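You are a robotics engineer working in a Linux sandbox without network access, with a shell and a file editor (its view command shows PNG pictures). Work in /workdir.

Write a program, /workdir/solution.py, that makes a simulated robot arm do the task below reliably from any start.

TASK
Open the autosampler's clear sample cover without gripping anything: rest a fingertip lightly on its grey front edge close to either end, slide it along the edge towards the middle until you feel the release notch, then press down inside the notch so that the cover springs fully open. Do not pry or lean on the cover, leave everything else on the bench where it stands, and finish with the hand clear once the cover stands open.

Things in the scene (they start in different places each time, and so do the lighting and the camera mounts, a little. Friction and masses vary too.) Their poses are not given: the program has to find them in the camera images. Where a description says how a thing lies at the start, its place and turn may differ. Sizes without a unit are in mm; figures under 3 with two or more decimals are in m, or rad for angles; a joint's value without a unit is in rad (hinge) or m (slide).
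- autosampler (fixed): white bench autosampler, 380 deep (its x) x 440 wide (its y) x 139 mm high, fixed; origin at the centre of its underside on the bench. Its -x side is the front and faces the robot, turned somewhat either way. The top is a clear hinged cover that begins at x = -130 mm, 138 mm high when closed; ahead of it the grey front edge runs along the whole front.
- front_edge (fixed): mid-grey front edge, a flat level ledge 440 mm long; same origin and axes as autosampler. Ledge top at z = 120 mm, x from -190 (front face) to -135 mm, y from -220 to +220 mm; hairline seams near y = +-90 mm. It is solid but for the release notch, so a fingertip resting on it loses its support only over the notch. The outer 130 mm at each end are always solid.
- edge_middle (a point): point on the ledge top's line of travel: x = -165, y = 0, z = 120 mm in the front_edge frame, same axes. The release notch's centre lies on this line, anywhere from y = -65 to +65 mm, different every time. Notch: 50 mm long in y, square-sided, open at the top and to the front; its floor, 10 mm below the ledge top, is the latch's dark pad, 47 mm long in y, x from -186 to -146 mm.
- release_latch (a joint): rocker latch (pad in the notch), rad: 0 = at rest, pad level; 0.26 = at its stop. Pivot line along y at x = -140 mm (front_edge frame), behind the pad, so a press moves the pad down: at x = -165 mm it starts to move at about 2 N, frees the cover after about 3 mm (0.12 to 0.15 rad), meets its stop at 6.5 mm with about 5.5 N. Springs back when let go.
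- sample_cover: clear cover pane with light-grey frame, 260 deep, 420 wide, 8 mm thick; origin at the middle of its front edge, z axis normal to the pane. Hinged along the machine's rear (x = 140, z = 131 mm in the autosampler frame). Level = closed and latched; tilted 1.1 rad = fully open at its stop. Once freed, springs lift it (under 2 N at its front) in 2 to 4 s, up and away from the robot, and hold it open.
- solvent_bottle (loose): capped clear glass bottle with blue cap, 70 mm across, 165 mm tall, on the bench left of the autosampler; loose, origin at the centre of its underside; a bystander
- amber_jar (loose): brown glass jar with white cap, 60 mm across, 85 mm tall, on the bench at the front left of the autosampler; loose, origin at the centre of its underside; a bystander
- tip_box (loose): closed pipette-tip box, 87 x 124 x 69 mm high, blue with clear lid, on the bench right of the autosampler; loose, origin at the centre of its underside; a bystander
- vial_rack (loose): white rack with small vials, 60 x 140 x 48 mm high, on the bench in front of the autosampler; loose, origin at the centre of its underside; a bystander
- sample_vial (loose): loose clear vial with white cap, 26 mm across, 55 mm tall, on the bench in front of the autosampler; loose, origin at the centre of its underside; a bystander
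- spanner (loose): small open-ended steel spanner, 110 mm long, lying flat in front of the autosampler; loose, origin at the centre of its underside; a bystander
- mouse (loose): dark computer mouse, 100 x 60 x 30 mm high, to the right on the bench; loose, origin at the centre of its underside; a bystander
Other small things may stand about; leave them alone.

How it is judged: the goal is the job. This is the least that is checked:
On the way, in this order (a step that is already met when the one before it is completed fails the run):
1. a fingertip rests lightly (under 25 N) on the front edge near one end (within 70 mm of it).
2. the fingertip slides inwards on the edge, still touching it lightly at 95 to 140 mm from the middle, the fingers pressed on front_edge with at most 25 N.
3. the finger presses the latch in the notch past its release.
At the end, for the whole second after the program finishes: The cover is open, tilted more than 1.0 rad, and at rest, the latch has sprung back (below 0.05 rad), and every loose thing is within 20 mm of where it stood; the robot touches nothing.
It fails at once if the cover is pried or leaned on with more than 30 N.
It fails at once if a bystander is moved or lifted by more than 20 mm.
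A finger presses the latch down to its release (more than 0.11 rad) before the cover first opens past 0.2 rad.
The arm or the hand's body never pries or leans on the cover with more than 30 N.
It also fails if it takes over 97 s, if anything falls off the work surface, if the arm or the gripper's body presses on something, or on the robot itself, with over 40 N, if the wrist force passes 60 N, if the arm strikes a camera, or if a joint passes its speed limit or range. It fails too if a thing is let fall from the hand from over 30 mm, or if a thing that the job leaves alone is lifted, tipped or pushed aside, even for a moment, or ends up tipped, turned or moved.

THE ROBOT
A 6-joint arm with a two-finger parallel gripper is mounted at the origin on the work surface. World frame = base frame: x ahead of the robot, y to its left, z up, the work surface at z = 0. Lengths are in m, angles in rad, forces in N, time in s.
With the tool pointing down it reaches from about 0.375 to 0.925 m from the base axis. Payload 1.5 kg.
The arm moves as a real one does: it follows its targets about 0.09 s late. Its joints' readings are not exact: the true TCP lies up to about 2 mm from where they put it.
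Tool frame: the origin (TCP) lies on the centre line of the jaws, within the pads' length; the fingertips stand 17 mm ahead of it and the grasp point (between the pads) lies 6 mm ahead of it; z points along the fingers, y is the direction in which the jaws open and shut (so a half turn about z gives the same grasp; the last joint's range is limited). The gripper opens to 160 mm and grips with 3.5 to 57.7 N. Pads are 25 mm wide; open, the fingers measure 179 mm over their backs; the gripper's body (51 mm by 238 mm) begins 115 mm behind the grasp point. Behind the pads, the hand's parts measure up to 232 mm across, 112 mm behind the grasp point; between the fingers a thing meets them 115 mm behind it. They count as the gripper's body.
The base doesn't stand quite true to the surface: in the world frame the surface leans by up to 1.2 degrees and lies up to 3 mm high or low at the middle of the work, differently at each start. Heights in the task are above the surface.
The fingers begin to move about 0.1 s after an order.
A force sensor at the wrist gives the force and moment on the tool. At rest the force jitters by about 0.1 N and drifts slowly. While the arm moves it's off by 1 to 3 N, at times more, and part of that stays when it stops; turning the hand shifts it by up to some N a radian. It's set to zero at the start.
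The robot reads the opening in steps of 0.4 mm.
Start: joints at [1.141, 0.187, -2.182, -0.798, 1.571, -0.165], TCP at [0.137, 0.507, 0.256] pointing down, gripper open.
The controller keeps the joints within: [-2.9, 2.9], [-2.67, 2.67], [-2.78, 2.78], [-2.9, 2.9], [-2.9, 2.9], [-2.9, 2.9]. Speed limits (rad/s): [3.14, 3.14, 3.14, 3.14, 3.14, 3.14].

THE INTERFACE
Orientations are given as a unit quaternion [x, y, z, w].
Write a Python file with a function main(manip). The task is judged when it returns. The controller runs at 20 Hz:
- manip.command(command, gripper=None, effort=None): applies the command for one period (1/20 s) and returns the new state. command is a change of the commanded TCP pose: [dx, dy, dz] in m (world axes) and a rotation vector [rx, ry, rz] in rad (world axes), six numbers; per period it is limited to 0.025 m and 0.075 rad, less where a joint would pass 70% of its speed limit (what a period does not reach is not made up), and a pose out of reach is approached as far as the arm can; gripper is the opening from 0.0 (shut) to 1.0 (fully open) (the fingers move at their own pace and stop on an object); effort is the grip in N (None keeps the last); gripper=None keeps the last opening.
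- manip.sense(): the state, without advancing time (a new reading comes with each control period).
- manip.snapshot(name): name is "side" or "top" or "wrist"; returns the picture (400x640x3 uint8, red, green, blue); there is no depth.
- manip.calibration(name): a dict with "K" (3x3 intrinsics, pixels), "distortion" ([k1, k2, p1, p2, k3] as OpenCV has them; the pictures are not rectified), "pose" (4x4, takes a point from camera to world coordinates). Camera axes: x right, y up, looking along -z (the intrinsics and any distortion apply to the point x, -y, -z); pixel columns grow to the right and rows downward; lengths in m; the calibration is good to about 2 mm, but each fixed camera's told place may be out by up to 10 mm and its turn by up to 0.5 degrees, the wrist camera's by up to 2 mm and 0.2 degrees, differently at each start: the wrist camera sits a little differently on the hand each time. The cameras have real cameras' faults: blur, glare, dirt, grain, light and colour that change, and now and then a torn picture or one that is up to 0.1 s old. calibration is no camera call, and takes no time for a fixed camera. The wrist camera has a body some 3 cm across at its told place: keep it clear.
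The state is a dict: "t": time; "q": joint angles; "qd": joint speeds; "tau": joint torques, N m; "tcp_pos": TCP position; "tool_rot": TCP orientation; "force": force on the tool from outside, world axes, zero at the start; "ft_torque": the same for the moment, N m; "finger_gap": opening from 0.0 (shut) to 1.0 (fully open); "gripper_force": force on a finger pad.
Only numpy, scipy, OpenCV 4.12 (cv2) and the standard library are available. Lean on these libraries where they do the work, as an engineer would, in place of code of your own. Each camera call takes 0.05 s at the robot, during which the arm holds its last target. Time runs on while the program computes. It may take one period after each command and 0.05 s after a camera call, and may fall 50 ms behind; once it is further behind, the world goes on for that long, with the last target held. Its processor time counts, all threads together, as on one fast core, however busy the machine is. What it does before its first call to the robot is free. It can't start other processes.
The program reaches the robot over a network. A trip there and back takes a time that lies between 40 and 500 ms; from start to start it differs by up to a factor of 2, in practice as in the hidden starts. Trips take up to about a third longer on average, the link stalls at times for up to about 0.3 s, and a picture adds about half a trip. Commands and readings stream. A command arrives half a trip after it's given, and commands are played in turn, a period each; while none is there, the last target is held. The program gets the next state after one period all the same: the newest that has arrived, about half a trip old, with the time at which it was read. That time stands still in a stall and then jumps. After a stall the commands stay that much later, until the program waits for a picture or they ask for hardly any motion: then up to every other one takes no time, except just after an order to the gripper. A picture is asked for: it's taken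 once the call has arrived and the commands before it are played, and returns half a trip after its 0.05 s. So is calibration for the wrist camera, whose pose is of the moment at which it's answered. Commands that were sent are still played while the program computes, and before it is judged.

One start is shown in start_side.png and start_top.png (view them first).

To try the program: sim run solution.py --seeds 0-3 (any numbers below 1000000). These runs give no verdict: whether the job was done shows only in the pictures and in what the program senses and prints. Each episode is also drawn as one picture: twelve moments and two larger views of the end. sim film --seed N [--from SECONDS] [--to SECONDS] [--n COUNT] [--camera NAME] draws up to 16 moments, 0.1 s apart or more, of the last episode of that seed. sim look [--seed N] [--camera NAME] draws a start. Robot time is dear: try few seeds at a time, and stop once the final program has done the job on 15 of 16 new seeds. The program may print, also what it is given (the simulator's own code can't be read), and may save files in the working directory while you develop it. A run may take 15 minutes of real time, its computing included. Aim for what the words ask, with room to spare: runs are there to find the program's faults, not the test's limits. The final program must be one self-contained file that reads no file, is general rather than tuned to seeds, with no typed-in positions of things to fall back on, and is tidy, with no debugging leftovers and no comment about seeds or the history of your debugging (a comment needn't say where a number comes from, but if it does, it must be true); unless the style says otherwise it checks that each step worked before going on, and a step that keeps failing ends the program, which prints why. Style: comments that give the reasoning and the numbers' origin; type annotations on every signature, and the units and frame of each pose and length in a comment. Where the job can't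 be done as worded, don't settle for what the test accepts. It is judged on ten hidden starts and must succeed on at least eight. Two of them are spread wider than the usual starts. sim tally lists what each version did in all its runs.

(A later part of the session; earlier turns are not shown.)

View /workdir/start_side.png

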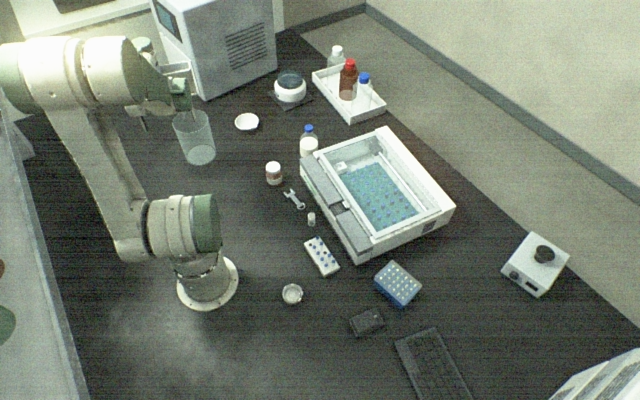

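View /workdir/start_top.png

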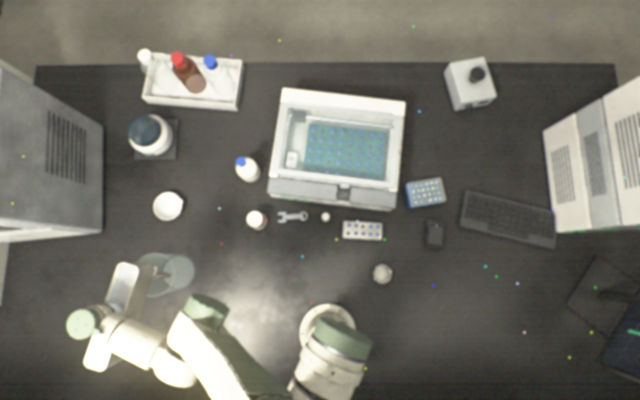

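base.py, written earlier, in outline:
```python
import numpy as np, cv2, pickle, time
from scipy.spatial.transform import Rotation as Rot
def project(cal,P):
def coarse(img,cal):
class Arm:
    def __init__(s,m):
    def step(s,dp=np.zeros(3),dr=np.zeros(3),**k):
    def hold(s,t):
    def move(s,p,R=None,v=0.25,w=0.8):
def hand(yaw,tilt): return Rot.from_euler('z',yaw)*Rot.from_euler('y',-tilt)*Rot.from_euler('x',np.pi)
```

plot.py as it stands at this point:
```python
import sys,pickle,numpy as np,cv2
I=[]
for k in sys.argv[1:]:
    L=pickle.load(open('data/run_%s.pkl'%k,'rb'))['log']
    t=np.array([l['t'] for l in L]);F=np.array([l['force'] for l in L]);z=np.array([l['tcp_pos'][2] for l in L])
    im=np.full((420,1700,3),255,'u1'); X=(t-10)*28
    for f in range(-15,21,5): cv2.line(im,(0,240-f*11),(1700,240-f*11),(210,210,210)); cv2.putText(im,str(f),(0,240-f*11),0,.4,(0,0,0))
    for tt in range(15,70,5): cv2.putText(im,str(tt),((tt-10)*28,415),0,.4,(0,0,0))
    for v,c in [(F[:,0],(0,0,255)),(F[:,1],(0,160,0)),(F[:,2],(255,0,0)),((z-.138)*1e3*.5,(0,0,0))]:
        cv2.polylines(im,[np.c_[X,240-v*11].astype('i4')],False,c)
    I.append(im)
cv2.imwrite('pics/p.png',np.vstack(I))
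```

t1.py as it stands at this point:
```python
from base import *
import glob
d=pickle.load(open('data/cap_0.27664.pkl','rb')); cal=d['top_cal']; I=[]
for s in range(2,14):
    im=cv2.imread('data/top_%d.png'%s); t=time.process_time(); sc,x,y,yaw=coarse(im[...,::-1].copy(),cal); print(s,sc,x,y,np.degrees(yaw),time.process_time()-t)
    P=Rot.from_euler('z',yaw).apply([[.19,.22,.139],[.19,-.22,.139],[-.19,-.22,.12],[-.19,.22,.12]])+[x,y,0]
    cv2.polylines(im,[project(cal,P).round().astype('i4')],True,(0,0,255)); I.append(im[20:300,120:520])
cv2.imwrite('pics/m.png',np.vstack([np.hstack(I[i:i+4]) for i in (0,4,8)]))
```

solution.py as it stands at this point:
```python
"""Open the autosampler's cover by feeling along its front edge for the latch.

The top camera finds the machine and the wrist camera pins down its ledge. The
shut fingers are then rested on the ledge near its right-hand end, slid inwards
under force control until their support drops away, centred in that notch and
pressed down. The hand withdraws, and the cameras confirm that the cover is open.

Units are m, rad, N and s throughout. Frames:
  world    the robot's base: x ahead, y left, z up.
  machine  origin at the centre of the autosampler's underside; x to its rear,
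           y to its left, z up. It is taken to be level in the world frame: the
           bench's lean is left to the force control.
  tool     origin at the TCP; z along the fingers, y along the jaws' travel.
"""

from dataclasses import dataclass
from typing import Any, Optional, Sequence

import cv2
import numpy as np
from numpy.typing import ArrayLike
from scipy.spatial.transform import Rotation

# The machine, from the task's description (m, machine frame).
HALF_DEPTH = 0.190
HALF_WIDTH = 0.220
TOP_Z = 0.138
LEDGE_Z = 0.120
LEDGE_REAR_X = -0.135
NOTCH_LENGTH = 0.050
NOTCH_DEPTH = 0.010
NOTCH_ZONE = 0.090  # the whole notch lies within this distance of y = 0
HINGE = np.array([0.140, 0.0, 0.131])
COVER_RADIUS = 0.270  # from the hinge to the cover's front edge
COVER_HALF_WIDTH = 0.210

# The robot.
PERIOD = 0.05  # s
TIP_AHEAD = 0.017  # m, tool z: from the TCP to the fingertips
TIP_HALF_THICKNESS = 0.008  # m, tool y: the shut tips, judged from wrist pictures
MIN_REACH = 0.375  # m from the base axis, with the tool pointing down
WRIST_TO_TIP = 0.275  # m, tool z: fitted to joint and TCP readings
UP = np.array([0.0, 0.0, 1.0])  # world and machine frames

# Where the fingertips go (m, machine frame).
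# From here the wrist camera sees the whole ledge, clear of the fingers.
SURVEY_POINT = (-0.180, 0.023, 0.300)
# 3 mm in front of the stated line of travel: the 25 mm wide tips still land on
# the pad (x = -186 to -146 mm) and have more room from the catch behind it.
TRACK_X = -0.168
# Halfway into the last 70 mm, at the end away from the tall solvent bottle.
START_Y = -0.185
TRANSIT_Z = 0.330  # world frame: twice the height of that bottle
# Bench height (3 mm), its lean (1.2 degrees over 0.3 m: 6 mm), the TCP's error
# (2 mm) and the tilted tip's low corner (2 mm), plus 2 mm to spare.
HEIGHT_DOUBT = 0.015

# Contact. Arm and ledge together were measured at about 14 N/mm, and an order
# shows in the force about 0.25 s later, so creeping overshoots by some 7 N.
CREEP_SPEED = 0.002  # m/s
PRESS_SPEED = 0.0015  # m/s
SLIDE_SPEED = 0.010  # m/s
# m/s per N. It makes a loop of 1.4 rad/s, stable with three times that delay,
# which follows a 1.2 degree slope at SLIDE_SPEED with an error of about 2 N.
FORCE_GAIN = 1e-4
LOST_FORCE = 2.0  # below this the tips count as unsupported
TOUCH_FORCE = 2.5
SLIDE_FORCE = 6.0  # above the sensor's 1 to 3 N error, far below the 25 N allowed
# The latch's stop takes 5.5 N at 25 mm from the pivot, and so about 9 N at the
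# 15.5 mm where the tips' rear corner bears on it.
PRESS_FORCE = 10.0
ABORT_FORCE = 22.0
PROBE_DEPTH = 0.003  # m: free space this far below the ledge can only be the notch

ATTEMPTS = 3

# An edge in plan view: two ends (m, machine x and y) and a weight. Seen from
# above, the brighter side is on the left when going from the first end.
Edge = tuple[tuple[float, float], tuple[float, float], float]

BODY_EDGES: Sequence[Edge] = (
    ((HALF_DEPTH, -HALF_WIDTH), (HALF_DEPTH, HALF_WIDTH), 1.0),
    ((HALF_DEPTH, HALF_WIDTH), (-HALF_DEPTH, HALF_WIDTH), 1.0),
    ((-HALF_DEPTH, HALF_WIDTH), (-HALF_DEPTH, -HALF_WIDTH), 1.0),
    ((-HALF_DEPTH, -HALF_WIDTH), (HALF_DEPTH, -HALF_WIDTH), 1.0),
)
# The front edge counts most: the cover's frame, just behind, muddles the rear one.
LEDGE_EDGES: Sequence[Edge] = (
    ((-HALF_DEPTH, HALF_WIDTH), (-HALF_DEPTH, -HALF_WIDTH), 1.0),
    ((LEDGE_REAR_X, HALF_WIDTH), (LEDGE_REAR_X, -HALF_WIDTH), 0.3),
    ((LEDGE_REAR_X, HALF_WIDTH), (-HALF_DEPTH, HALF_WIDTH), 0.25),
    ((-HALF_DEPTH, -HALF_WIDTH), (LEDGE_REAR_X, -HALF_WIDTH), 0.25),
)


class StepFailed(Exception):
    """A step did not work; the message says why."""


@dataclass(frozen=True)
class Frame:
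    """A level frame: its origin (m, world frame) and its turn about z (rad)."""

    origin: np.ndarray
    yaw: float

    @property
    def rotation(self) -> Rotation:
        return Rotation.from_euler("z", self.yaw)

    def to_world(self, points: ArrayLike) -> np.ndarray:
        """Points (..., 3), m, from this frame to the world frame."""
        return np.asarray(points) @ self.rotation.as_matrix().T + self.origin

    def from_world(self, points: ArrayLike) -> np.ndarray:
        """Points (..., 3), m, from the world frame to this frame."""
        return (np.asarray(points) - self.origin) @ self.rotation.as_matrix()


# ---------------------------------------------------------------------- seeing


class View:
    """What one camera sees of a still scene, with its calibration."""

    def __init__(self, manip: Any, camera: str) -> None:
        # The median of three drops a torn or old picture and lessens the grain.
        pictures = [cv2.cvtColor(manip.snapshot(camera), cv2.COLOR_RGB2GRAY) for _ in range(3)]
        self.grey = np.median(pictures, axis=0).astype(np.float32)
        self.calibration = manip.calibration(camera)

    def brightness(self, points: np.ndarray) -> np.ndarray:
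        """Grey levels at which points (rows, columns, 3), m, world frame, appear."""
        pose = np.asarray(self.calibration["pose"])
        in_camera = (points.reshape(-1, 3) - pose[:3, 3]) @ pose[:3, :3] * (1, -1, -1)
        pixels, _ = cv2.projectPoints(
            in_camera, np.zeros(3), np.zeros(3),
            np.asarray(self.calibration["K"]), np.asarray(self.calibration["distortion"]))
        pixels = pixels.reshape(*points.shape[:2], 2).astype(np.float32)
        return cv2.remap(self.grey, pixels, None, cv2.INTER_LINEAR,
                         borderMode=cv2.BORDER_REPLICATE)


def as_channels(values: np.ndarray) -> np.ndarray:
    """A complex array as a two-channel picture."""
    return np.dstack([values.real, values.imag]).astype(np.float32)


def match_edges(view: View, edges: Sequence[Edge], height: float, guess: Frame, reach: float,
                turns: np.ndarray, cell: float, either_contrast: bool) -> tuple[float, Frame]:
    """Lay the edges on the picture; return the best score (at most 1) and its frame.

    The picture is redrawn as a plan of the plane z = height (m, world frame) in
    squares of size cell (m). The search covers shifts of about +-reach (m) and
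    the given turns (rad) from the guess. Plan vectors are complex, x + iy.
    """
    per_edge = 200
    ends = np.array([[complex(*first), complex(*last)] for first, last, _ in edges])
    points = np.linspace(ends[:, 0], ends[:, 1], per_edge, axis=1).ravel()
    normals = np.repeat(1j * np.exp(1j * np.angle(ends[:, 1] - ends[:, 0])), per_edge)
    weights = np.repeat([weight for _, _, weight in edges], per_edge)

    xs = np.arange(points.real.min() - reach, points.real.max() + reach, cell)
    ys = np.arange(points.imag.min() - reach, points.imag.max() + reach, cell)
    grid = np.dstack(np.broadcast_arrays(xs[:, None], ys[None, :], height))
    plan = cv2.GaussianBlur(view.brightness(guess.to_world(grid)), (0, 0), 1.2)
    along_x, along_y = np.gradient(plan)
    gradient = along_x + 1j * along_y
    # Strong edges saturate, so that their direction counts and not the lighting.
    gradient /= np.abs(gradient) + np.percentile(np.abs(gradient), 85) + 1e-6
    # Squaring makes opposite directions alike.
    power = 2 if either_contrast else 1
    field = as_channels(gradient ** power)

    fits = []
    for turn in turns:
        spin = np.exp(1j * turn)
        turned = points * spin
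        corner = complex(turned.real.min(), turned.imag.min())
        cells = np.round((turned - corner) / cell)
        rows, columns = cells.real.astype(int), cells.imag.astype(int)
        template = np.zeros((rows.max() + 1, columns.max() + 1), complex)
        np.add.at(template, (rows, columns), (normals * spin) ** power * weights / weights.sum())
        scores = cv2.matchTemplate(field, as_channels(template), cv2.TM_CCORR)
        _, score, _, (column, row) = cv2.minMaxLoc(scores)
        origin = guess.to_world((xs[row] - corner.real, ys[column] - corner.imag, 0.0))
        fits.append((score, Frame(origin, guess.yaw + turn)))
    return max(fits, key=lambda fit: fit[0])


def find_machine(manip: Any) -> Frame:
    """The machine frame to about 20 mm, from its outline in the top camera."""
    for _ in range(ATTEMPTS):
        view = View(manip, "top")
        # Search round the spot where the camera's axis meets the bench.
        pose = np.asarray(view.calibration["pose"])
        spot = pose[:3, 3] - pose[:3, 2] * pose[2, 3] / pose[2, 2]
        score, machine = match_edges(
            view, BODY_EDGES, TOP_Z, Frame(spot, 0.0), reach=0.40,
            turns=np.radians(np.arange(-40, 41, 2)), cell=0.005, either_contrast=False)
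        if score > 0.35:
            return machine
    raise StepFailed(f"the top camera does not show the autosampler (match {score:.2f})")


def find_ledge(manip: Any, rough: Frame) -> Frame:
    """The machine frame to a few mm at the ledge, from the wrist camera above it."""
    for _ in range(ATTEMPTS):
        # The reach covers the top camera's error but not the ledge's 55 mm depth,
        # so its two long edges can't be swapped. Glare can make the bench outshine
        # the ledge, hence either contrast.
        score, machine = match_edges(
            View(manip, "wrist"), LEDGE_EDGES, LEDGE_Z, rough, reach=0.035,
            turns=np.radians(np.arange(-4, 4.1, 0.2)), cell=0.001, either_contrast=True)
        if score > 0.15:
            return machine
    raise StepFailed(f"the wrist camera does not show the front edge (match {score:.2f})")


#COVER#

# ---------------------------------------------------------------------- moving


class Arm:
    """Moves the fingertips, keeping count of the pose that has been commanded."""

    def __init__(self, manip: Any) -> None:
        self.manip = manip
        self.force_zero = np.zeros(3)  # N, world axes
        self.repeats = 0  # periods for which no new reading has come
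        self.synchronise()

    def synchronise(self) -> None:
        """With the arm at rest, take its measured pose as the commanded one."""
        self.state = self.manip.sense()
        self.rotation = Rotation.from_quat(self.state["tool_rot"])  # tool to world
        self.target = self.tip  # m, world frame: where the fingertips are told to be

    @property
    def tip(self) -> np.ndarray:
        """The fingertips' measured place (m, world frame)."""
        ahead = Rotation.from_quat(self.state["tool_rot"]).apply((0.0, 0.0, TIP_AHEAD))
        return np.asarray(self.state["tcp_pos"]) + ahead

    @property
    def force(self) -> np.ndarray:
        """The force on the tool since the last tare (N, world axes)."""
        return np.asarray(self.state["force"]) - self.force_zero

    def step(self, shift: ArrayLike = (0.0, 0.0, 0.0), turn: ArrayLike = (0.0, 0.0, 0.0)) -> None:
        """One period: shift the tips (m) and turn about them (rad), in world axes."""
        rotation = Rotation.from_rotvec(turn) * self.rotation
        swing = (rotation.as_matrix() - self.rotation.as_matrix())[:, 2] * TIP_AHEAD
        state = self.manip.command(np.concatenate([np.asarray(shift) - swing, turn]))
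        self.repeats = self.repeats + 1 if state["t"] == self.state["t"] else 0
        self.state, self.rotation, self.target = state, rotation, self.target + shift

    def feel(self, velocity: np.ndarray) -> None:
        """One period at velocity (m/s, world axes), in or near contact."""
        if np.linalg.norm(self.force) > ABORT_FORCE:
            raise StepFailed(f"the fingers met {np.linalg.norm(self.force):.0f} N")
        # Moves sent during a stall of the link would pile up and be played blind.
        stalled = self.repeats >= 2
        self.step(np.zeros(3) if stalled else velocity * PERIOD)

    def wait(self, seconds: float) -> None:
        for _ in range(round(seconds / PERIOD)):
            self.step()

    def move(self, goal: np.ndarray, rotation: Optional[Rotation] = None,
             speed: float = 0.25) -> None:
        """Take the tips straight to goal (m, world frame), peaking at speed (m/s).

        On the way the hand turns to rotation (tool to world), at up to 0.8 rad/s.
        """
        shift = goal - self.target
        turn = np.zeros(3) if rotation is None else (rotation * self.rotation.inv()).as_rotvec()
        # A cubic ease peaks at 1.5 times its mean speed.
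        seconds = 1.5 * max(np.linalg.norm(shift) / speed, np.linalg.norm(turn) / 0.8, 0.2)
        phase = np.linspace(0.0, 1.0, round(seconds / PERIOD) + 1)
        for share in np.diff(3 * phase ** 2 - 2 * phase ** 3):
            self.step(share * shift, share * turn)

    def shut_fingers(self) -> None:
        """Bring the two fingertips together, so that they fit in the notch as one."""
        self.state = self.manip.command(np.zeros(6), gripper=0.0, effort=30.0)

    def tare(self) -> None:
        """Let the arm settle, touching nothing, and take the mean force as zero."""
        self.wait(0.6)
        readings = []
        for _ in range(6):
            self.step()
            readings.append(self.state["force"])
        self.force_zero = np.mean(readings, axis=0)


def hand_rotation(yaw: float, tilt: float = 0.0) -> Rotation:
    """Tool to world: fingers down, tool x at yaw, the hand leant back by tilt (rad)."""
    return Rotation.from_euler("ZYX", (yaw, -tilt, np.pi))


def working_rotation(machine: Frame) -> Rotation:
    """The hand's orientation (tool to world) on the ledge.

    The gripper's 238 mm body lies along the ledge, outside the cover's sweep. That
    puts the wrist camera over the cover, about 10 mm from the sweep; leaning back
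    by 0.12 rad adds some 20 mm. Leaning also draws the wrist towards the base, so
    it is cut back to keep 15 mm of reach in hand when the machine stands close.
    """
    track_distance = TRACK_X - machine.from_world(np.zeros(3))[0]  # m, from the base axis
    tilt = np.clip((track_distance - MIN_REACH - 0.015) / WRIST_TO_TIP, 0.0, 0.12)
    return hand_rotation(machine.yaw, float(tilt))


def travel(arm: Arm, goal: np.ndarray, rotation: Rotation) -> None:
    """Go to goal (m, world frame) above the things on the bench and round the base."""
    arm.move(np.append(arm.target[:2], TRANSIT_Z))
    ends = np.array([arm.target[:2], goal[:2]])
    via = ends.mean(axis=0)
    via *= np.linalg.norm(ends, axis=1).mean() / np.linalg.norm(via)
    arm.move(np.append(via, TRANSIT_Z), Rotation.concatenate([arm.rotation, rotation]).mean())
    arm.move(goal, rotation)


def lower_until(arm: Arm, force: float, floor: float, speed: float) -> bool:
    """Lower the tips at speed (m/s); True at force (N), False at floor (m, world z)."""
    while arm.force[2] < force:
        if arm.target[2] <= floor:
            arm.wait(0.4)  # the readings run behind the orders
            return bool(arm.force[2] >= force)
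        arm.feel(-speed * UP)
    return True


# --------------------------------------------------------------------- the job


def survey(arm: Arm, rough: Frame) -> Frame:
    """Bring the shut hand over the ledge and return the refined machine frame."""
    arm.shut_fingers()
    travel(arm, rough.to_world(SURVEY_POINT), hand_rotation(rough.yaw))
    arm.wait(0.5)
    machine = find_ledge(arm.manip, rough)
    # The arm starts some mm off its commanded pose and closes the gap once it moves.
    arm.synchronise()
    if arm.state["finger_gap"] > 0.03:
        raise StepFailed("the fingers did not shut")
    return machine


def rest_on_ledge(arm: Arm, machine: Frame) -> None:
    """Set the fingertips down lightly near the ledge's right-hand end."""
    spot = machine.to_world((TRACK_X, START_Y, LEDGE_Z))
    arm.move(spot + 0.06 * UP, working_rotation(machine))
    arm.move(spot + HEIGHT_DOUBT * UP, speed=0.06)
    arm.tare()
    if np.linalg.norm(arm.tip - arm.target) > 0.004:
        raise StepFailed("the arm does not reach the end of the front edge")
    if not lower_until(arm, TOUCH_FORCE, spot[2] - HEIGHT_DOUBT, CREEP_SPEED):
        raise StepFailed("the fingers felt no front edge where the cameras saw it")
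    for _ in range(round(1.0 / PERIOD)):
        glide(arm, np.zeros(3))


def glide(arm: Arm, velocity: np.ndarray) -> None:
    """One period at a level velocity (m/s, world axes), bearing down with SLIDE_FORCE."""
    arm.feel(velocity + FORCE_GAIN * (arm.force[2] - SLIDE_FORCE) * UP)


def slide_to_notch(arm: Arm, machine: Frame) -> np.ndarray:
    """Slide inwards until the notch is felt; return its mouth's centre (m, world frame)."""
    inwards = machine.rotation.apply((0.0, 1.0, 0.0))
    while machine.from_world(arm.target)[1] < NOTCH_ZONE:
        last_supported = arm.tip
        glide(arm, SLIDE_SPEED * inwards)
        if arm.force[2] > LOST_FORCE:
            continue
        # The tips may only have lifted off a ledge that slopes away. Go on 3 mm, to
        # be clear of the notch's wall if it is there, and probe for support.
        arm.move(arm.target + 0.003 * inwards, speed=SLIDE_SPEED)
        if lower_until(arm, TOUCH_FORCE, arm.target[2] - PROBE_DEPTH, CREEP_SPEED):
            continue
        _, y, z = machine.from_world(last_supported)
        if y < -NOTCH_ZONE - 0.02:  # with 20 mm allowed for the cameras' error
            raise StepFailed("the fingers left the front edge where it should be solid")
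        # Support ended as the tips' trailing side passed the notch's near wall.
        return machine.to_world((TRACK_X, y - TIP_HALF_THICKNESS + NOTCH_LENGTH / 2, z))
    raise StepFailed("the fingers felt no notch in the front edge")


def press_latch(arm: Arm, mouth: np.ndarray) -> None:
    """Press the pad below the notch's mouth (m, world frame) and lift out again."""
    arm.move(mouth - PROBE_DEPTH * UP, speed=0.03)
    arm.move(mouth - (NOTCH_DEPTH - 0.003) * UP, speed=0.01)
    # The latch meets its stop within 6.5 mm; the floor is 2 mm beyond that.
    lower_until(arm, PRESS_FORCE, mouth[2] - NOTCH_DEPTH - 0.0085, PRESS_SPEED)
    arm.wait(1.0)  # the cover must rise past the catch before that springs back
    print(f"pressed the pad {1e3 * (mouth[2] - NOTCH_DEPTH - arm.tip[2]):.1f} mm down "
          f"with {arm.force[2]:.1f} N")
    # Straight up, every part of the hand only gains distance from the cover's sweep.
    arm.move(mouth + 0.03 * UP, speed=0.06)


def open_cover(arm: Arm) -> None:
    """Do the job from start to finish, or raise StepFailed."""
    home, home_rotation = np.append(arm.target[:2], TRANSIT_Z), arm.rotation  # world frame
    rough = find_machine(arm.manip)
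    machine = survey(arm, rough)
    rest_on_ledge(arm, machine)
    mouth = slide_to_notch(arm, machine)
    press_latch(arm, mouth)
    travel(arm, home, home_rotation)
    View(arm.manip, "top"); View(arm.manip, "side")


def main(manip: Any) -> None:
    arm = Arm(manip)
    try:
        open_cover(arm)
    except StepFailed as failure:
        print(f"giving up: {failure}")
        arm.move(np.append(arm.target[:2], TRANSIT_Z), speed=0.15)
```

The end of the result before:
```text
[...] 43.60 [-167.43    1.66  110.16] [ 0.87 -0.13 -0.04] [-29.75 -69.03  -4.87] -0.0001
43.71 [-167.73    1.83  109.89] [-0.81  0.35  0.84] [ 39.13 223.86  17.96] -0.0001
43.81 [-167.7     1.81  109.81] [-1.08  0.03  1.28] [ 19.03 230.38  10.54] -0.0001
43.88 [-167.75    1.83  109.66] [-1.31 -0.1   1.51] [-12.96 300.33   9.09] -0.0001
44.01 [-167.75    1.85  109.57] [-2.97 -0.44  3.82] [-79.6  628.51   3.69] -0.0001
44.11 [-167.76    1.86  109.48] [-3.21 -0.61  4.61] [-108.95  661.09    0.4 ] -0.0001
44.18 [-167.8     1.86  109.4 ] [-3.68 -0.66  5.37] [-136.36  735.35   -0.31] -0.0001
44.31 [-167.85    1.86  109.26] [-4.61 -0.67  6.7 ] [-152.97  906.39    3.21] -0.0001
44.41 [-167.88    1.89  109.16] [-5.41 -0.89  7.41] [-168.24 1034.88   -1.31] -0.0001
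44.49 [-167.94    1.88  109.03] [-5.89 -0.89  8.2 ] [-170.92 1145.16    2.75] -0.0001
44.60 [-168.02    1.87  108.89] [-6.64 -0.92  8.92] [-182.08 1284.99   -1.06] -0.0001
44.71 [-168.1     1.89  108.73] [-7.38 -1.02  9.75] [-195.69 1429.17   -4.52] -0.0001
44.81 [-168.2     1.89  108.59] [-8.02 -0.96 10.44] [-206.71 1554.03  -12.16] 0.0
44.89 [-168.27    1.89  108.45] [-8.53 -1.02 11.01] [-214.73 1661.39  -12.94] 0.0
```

```bash
cd /workdir; cat > ed.py <<'E'
s=open('solution.py').read()
def rep(a,b):
    global s
    assert s.count(a)==1,a
    s=s.replace(a,b)
rep('''#COVER#
''','''def cover_tilt(manip: Any, machine: Frame) -> Optional[float]:
    """The cover's tilt (rad) as seen from INSPECTION_POINT; None if it is not raised.

    From there the light frame of a cover tilted by 0.85 rad or more lies across
    the darker vial tray, which has no long straight edges of its own.
    """
    tilts = np.arange(0.85, 1.17, 0.004)
    arc = HINGE + COVER_RADIUS * np.column_stack([-np.cos(tilts), 0 * tilts, np.sin(tilts)])
    across = np.linspace((0.0, -0.06, 0.0), (0.0, 0.04, 0.0), 80)  # the part over the tray
    strip = View(manip, "wrist").brightness(machine.to_world(arc[:, None] + across[None, :]))
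    # The median along the edge ignores the vials' caps.
    rise = np.median(np.gradient(cv2.GaussianBlur(strip, (0, 0), 1.5), axis=0), axis=1)
    print(rise.round(1), strip.mean())
    return float(tilts[rise.argmax()]) if rise.max() > 0.02 * strip.mean() else None

''')
rep('COVER_HALF_WIDTH = 0.210\n','OPEN_TILT = 1.0  # rad: beyond this the cover counts as open\n')
rep('''# 3 mm in front of''','''# From here it looks straight down on the open cover's front edge, with the
# fingers 100 mm outside the cover's sweep.
INSPECTION_POINT = (-0.045, 0.023, 0.460)
# 3 mm in front of''')
rep('''overshoots by some 7 N.
CREEP_SPEED = 0.002  # m/s
PRESS_SPEED = 0.0015  # m/s
''','''overshoots by some 5 N.
CREEP_SPEED = 0.0015  # m/s
''')
rep('''and so about 9 N at the
# 15.5 mm where the tips' rear corner bears on it.
PRESS_FORCE = 10.0
''','''and so about 8 N at the
# 18 mm where the tips' rear corner bears on it.
PRESS_FORCE = 10.0
# The pad swings forwards as it sinks, and under a plumb press friction nearly
# jams it. So the tips go along: this far forwards for each unit of descent.
PRESS_SLANT = 0.7
''')
rep('''ATTEMPTS = 3
''','''ATTEMPTS = 3
LAST_RETRY_TIME = 76.0  # s: another press and inspection must fit into the 97 s allowed
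''')
a=s.index('def lower_until'); b=s.index('# --------------------------------------------------------------------- the job')
s=s[:a]+'''def lower_until(arm: Arm, force: float, floor: float, direction: np.ndarray = -UP) -> bool:
    """Creep along direction (world axes); True at force (N), False at floor (m, world z)."""
    while arm.force[2] < force:
        if arm.target[2] <= floor:
            arm.wait(0.4)  # the readings run behind the orders
            return bool(arm.force[2] >= force)
        arm.feel(CREEP_SPEED * direction)
    return True


def glide(arm: Arm, velocity: np.ndarray) -> None:
    """One period at a level velocity (m/s, world axes), bearing down with SLIDE_FORCE."""
    arm.feel(velocity + FORCE_GAIN * (arm.force[2] - SLIDE_FORCE) * UP)


'''+s[b:]
a=s.rindex('def glide'); b=s.index('def slide_to_notch'); s=s[:a]+s[b:]
rep('HEIGHT_DOUBT, CREEP_SPEED)','HEIGHT_DOUBT)'); rep('PROBE_DEPTH, CREEP_SPEED)','PROBE_DEPTH)')
a=s.index('def press_latch'); 
s=s[:a]+'''def press_latch(arm: Arm, machine: Frame, mouth: np.ndarray) -> None:
    """Press the pad below the notch's mouth (m, world frame) to its stop and lift out."""
    arm.move(mouth - PROBE_DEPTH * UP, speed=0.03)
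    arm.move(mouth - (NOTCH_DEPTH - 0.003) * UP, speed=0.01)
    # Even the pad's front edge sinks only 12 mm, so there is nothing to gain below that.
    lower_until(arm, PRESS_FORCE, mouth[2] - NOTCH_DEPTH - 0.012,
                machine.rotation.apply((-PRESS_SLANT, 0.0, -1.0)))
    arm.wait(1.0)  # the cover must rise past the catch before that springs back
    print(f"pressed the pad {1e3 * (mouth[2] - NOTCH_DEPTH - arm.tip[2]):.1f} mm down "
          f"with {arm.force[2]:.1f} N")
    arm.move(arm.target + 0.03 * UP, speed=0.06)


def inspect_cover(arm: Arm, machine: Frame) -> bool:
    """Look whether the cover stands open, and park the hand high above the ledge."""
    # Straight up, every part of the hand only gains distance from the cover's sweep.
    park = np.append(arm.target[:2], INSPECTION_POINT[2])  # m, world frame
    arm.move(park)
    arm.move(machine.to_world(INSPECTION_POINT), hand_rotation(machine.yaw))
    for _ in range(ATTEMPTS):
        arm.wait(0.4)
        tilt = cover_tilt(arm.manip, machine)
        print("the cover is not raised" if tilt is None else f"the cover is at {tilt:.2f} rad")
        is_open = tilt is not None and tilt > OPEN_TILT
        if is_open:
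            break
    arm.move(park)
    return is_open


def open_cover(arm: Arm) -> None:
    """Do the job from start to finish, or raise StepFailed."""
    machine = survey(arm, find_machine(arm.manip))
    rest_on_ledge(arm, machine)
    mouth = slide_to_notch(arm, machine)
    press_latch(arm, machine, mouth)
    while not inspect_cover(arm, machine):
        if arm.state["t"] > LAST_RETRY_TIME:
            raise StepFailed("pressing the latch did not open the cover")
        arm.move(mouth + 0.015 * UP, working_rotation(machine))
        press_latch(arm, machine, mouth)


def main(manip: Any) -> None:
    arm = Arm(manip)
    try:
        open_cover(arm)
    except StepFailed as failure:
        print(f"giving up: {failure}")
        arm.move(np.append(arm.target[:2], max(arm.target[2], TRANSIT_Z)), speed=0.15)
'''
open('solution.py','w').write(s)
E
python3 ed.py; cat solution.py wrap.py > dev.py; sim run dev.py --seeds 11; sim run dev.py --seeds 13;  sim run dev.py --seeds 8
cat > last.py <<'E'
import cv2,numpy as np,pickle,glob,os,sys
n=int(sys.argv[1]); fs=sorted(glob.glob('data/run_*'),key=os.path.getmtime)[-n:]
from base import project
from solution import Frame
R=[]
for f in fs:
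    d=pickle.load(open(f,'rb')); P=d['pics']; im=P[4][1][...,::-1].copy(); M=Frame(*d['fits'][1][1:])
    c=np.array([[-.19,-.22,.12],[-.19,.22,.12],[-.135,.22,.12],[-.135,-.22,.12]])
    Q=np.vstack([np.linspace(c[i-1],c[i],10) for i in range(4)])
    for p in project(d['cals'][1][1],M.to_world(Q)).round().astype(int): cv2.circle(im,tuple(map(int,p)),1,(0,0,255),-1)
    cv2.putText(im,f[9:16],(5,15),0,.5,(0,0,255))
    R.append(np.hstack([im,P[-1][1][...,::-1]])[:280])
cv2.imwrite('pics/m.png',np.vstack(R)); os.system('python3 plot.py '+' '.join(f[9:16] for f in fs))
E
python3 last.py 3
```

View /workdir/pics/p.png

View /workdir/pics/m.png

```text
seed 11: ran (66.29 s, 0.38 s of it while the program computed)
  peaks (forces smoothed over 0.04 s; joint_speed as a share of its limit): {'wrist_N': 13.49, 'joint_speed': 0.39}
  printed:
    fit 0.62 [ 0.5681 -0.0354  0.    ] -10.0
    fit 0.35 [ 0.5847 -0.0331  0.    ] -10.8
    pressed the pad 7.6 mm down with 13.3 N
    [  0.    0.   -0.1  -0.    0.   -0.2  -0.4  -0.4  -0.3  -0.2  -0.    0.2
       0.6   1.    1.5   1.7   1.5   1.2   0.7   0.1  -0.    0.2  -0.2  -0.5
      -0.5  -0.5  -0.6  -0.5  -0.2  -0.1  -0.2   0.   -0.   -0.    0.    0.2
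       0.3   1.2   4.   11.   21.   28.2  26.9  18.    6.3  -4.8 -15.  -23.6
     -24.8 -16.1  -1.2  13.   20.6  20.5  15.5   9.2   4.5   1.6  -0.3  -2.6
      -5.2  -6.6  -4.4   1.1   5.7   5.9   1.2  -6.8 -16.2 -23.7 -25.9 -21.2
     -12.6  -4.8   0.3   2.5   3.    2.2   1.1   0.5] 155.50444
    the cover is at 1.01 rad
    key 0.25088
    rest_on_ledge/lower_until    t 10.3-21.8 Fz p5 -0.0 med 0.1 max 4.3 |F| 5.1
    rest_on_ledge/glide          t 21.8-22.8 Fz p5 6.7 med 11.4 max 11.6 |F| 13.3
    slide_to_notch/glide         t 22.8-45.9 Fz p5 4.3 med 5.9 max 11.3 |F| 13.0
    slide_to_notch/lower_until   t 46.4-48.7 Fz p5 -0.0 med 0.1 max 0.3 |F| 0.4
    press_latch/move             t 48.8-59.7 Fz p5 -0.0 med 0.2 max 13.6 |F| 13.7
    press_latch/lower_until      t 49.9-57.9 Fz p5 0.1 med 1.6 max 10.2 |F| 10.3
    press_latch/wait             t 58.0-58.9 Fz p5 11.2 med 13.5 max 13.6 |F| 13.7
    q3 min -2.722
seed 11 drawn, picture: /workdir/pics/film_8_11.png
1 run
seed 13: ran (64.53 s, 0.36 s of it while the program computed)
  peaks (forces smoothed over 0.04 s; joint_speed as a share of its limit): {'wrist_N': 13.23, 'joint_speed': 0.29}
  printed:
    fit 0.68 [0.7015 0.1145 0.    ] -6.0
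    fit 0.37 [0.693  0.1073 0.    ] -5.4
    pressed the pad 8.2 mm down with 11.9 N
    [ -0.1  -0.1   0.3   0.7   1.7   3.    3.7   3.9   3.    1.7   1.2   0.8
       0.6   0.5   0.5   0.5   0.3   0.1  -0.2  -0.3  -0.6  -0.7  -1.   -1.4
      -1.7  -2.1  -2.1  -2.4  -2.3  -0.6   0.7   2.    3.2   3.1   2.2   1.4
       0.8   0.6   0.5   0.4   0.3   0.3  -0.1  -0.5  -0.4   2.9   9.9  19.
      24.4  22.   13.    2.   -8.  -15.2 -16.9 -11.4  -2.5   5.2   8.9   9.5
       8.4   6.3   3.7   1.4  -0.4  -2.3  -4.6  -5.7  -3.1   2.5   7.3   8.1
       3.5  -4.3 -13.1 -19.3 -20.2 -15.5  -7.9  -3.9] 139.00522
    the cover is at 1.04 rad
    key 0.30542
    rest_on_ledge/lower_until    t 9.9-20.0 Fz p5 -0.3 med -0.2 max 2.7 |F| 3.0
    rest_on_ledge/glide          t 20.0-21.0 Fz p5 4.5 med 8.2 max 8.3 |F| 9.8
    slide_to_notch/glide         t 21.1-43.9 Fz p5 4.8 med 6.4 max 8.9 |F| 13.6
    slide_to_notch/lower_until   t 44.5-46.8 Fz p5 -0.4 med -0.3 max -0.1 |F| 0.5
    press_latch/move             t 46.9-58.3 Fz p5 -0.4 med -0.1 max 11.8 |F| 11.8
    press_latch/lower_until      t 48.0-56.6 Fz p5 -0.2 med 1.1 max 10.2 |F| 10.2
    press_latch/wait             t 56.6-57.6 Fz p5 10.5 med 11.7 max 11.8 |F| 11.9
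    q3 min -2.452
seed 13 drawn, picture: /workdir/pics/film_9_13.png
1 run
seed 8: ran (54.2 s, 0.38 s of it while the program computed)
  peaks (forces smoothed over 0.04 s; joint_speed as a share of its limit): {'wrist_N': 13.11, 'joint_speed': 0.35}
  printed:
    fit 0.70 [0.6304 0.0616 0.    ] 6.0
    fit 0.42 [0.6397 0.0716 0.    ] 6.6
    pressed the pad 8.5 mm down with 12.4 N
    [  0.    0.1   0.    0.    0.3   0.2   0.   -0.1  -0.2  -0.5  -0.5  -0.3
       0.    0.7   1.3   1.9   2.    1.7   1.1   0.4  -0.1  -0.2  -0.3  -0.5
      -0.6  -0.5  -0.5  -0.6  -0.2   0.2  -0.1   0.2   0.   -0.1  -0.2  -0.1
       0.    0.2   0.4   0.6   0.7   0.6   0.7   1.7   5.7  13.6  22.   25.1
      20.5  10.3  -1.8 -13.2 -21.7 -23.6 -16.4  -2.8  10.3  17.7  18.5  14.9
       9.6   5.2   2.2  -0.   -2.5  -5.5  -6.7  -3.7   2.4   7.1   6.7   0.7
      -8.4 -17.6 -23.4 -23.3 -17.3  -9.6  -3.7  -1.5] 140.69687
    the cover is at 1.04 rad
    key 0.29484
    rest_on_ledge/lower_until    t 10.0-19.8 Fz p5 -0.1 med -0.0 max 2.7 |F| 3.4
    rest_on_ledge/glide          t 19.9-20.8 Fz p5 5.0 med 9.0 max 9.0 |F| 11.0
    slide_to_notch/glide         t 20.8-32.8 Fz p5 4.4 med 5.5 max 9.0 |F| 10.9
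    slide_to_notch/lower_until   t 33.3-35.7 Fz p5 -0.2 med -0.0 max 0.2 |F| 0.6
    press_latch/move             t 35.8-47.5 Fz p5 -0.3 med 0.1 max 12.5 |F| 13.3
    press_latch/lower_until      t 36.9-45.8 Fz p5 -0.0 med 1.3 max 10.3 |F| 11.0
    press_latch/wait             t 45.8-46.8 Fz p5 11.2 med 12.4 max 12.5 |F| 13.3
    q3 min -2.584
seed 8 drawn, picture: /workdir/pics/film_10_8.png
1 run
```

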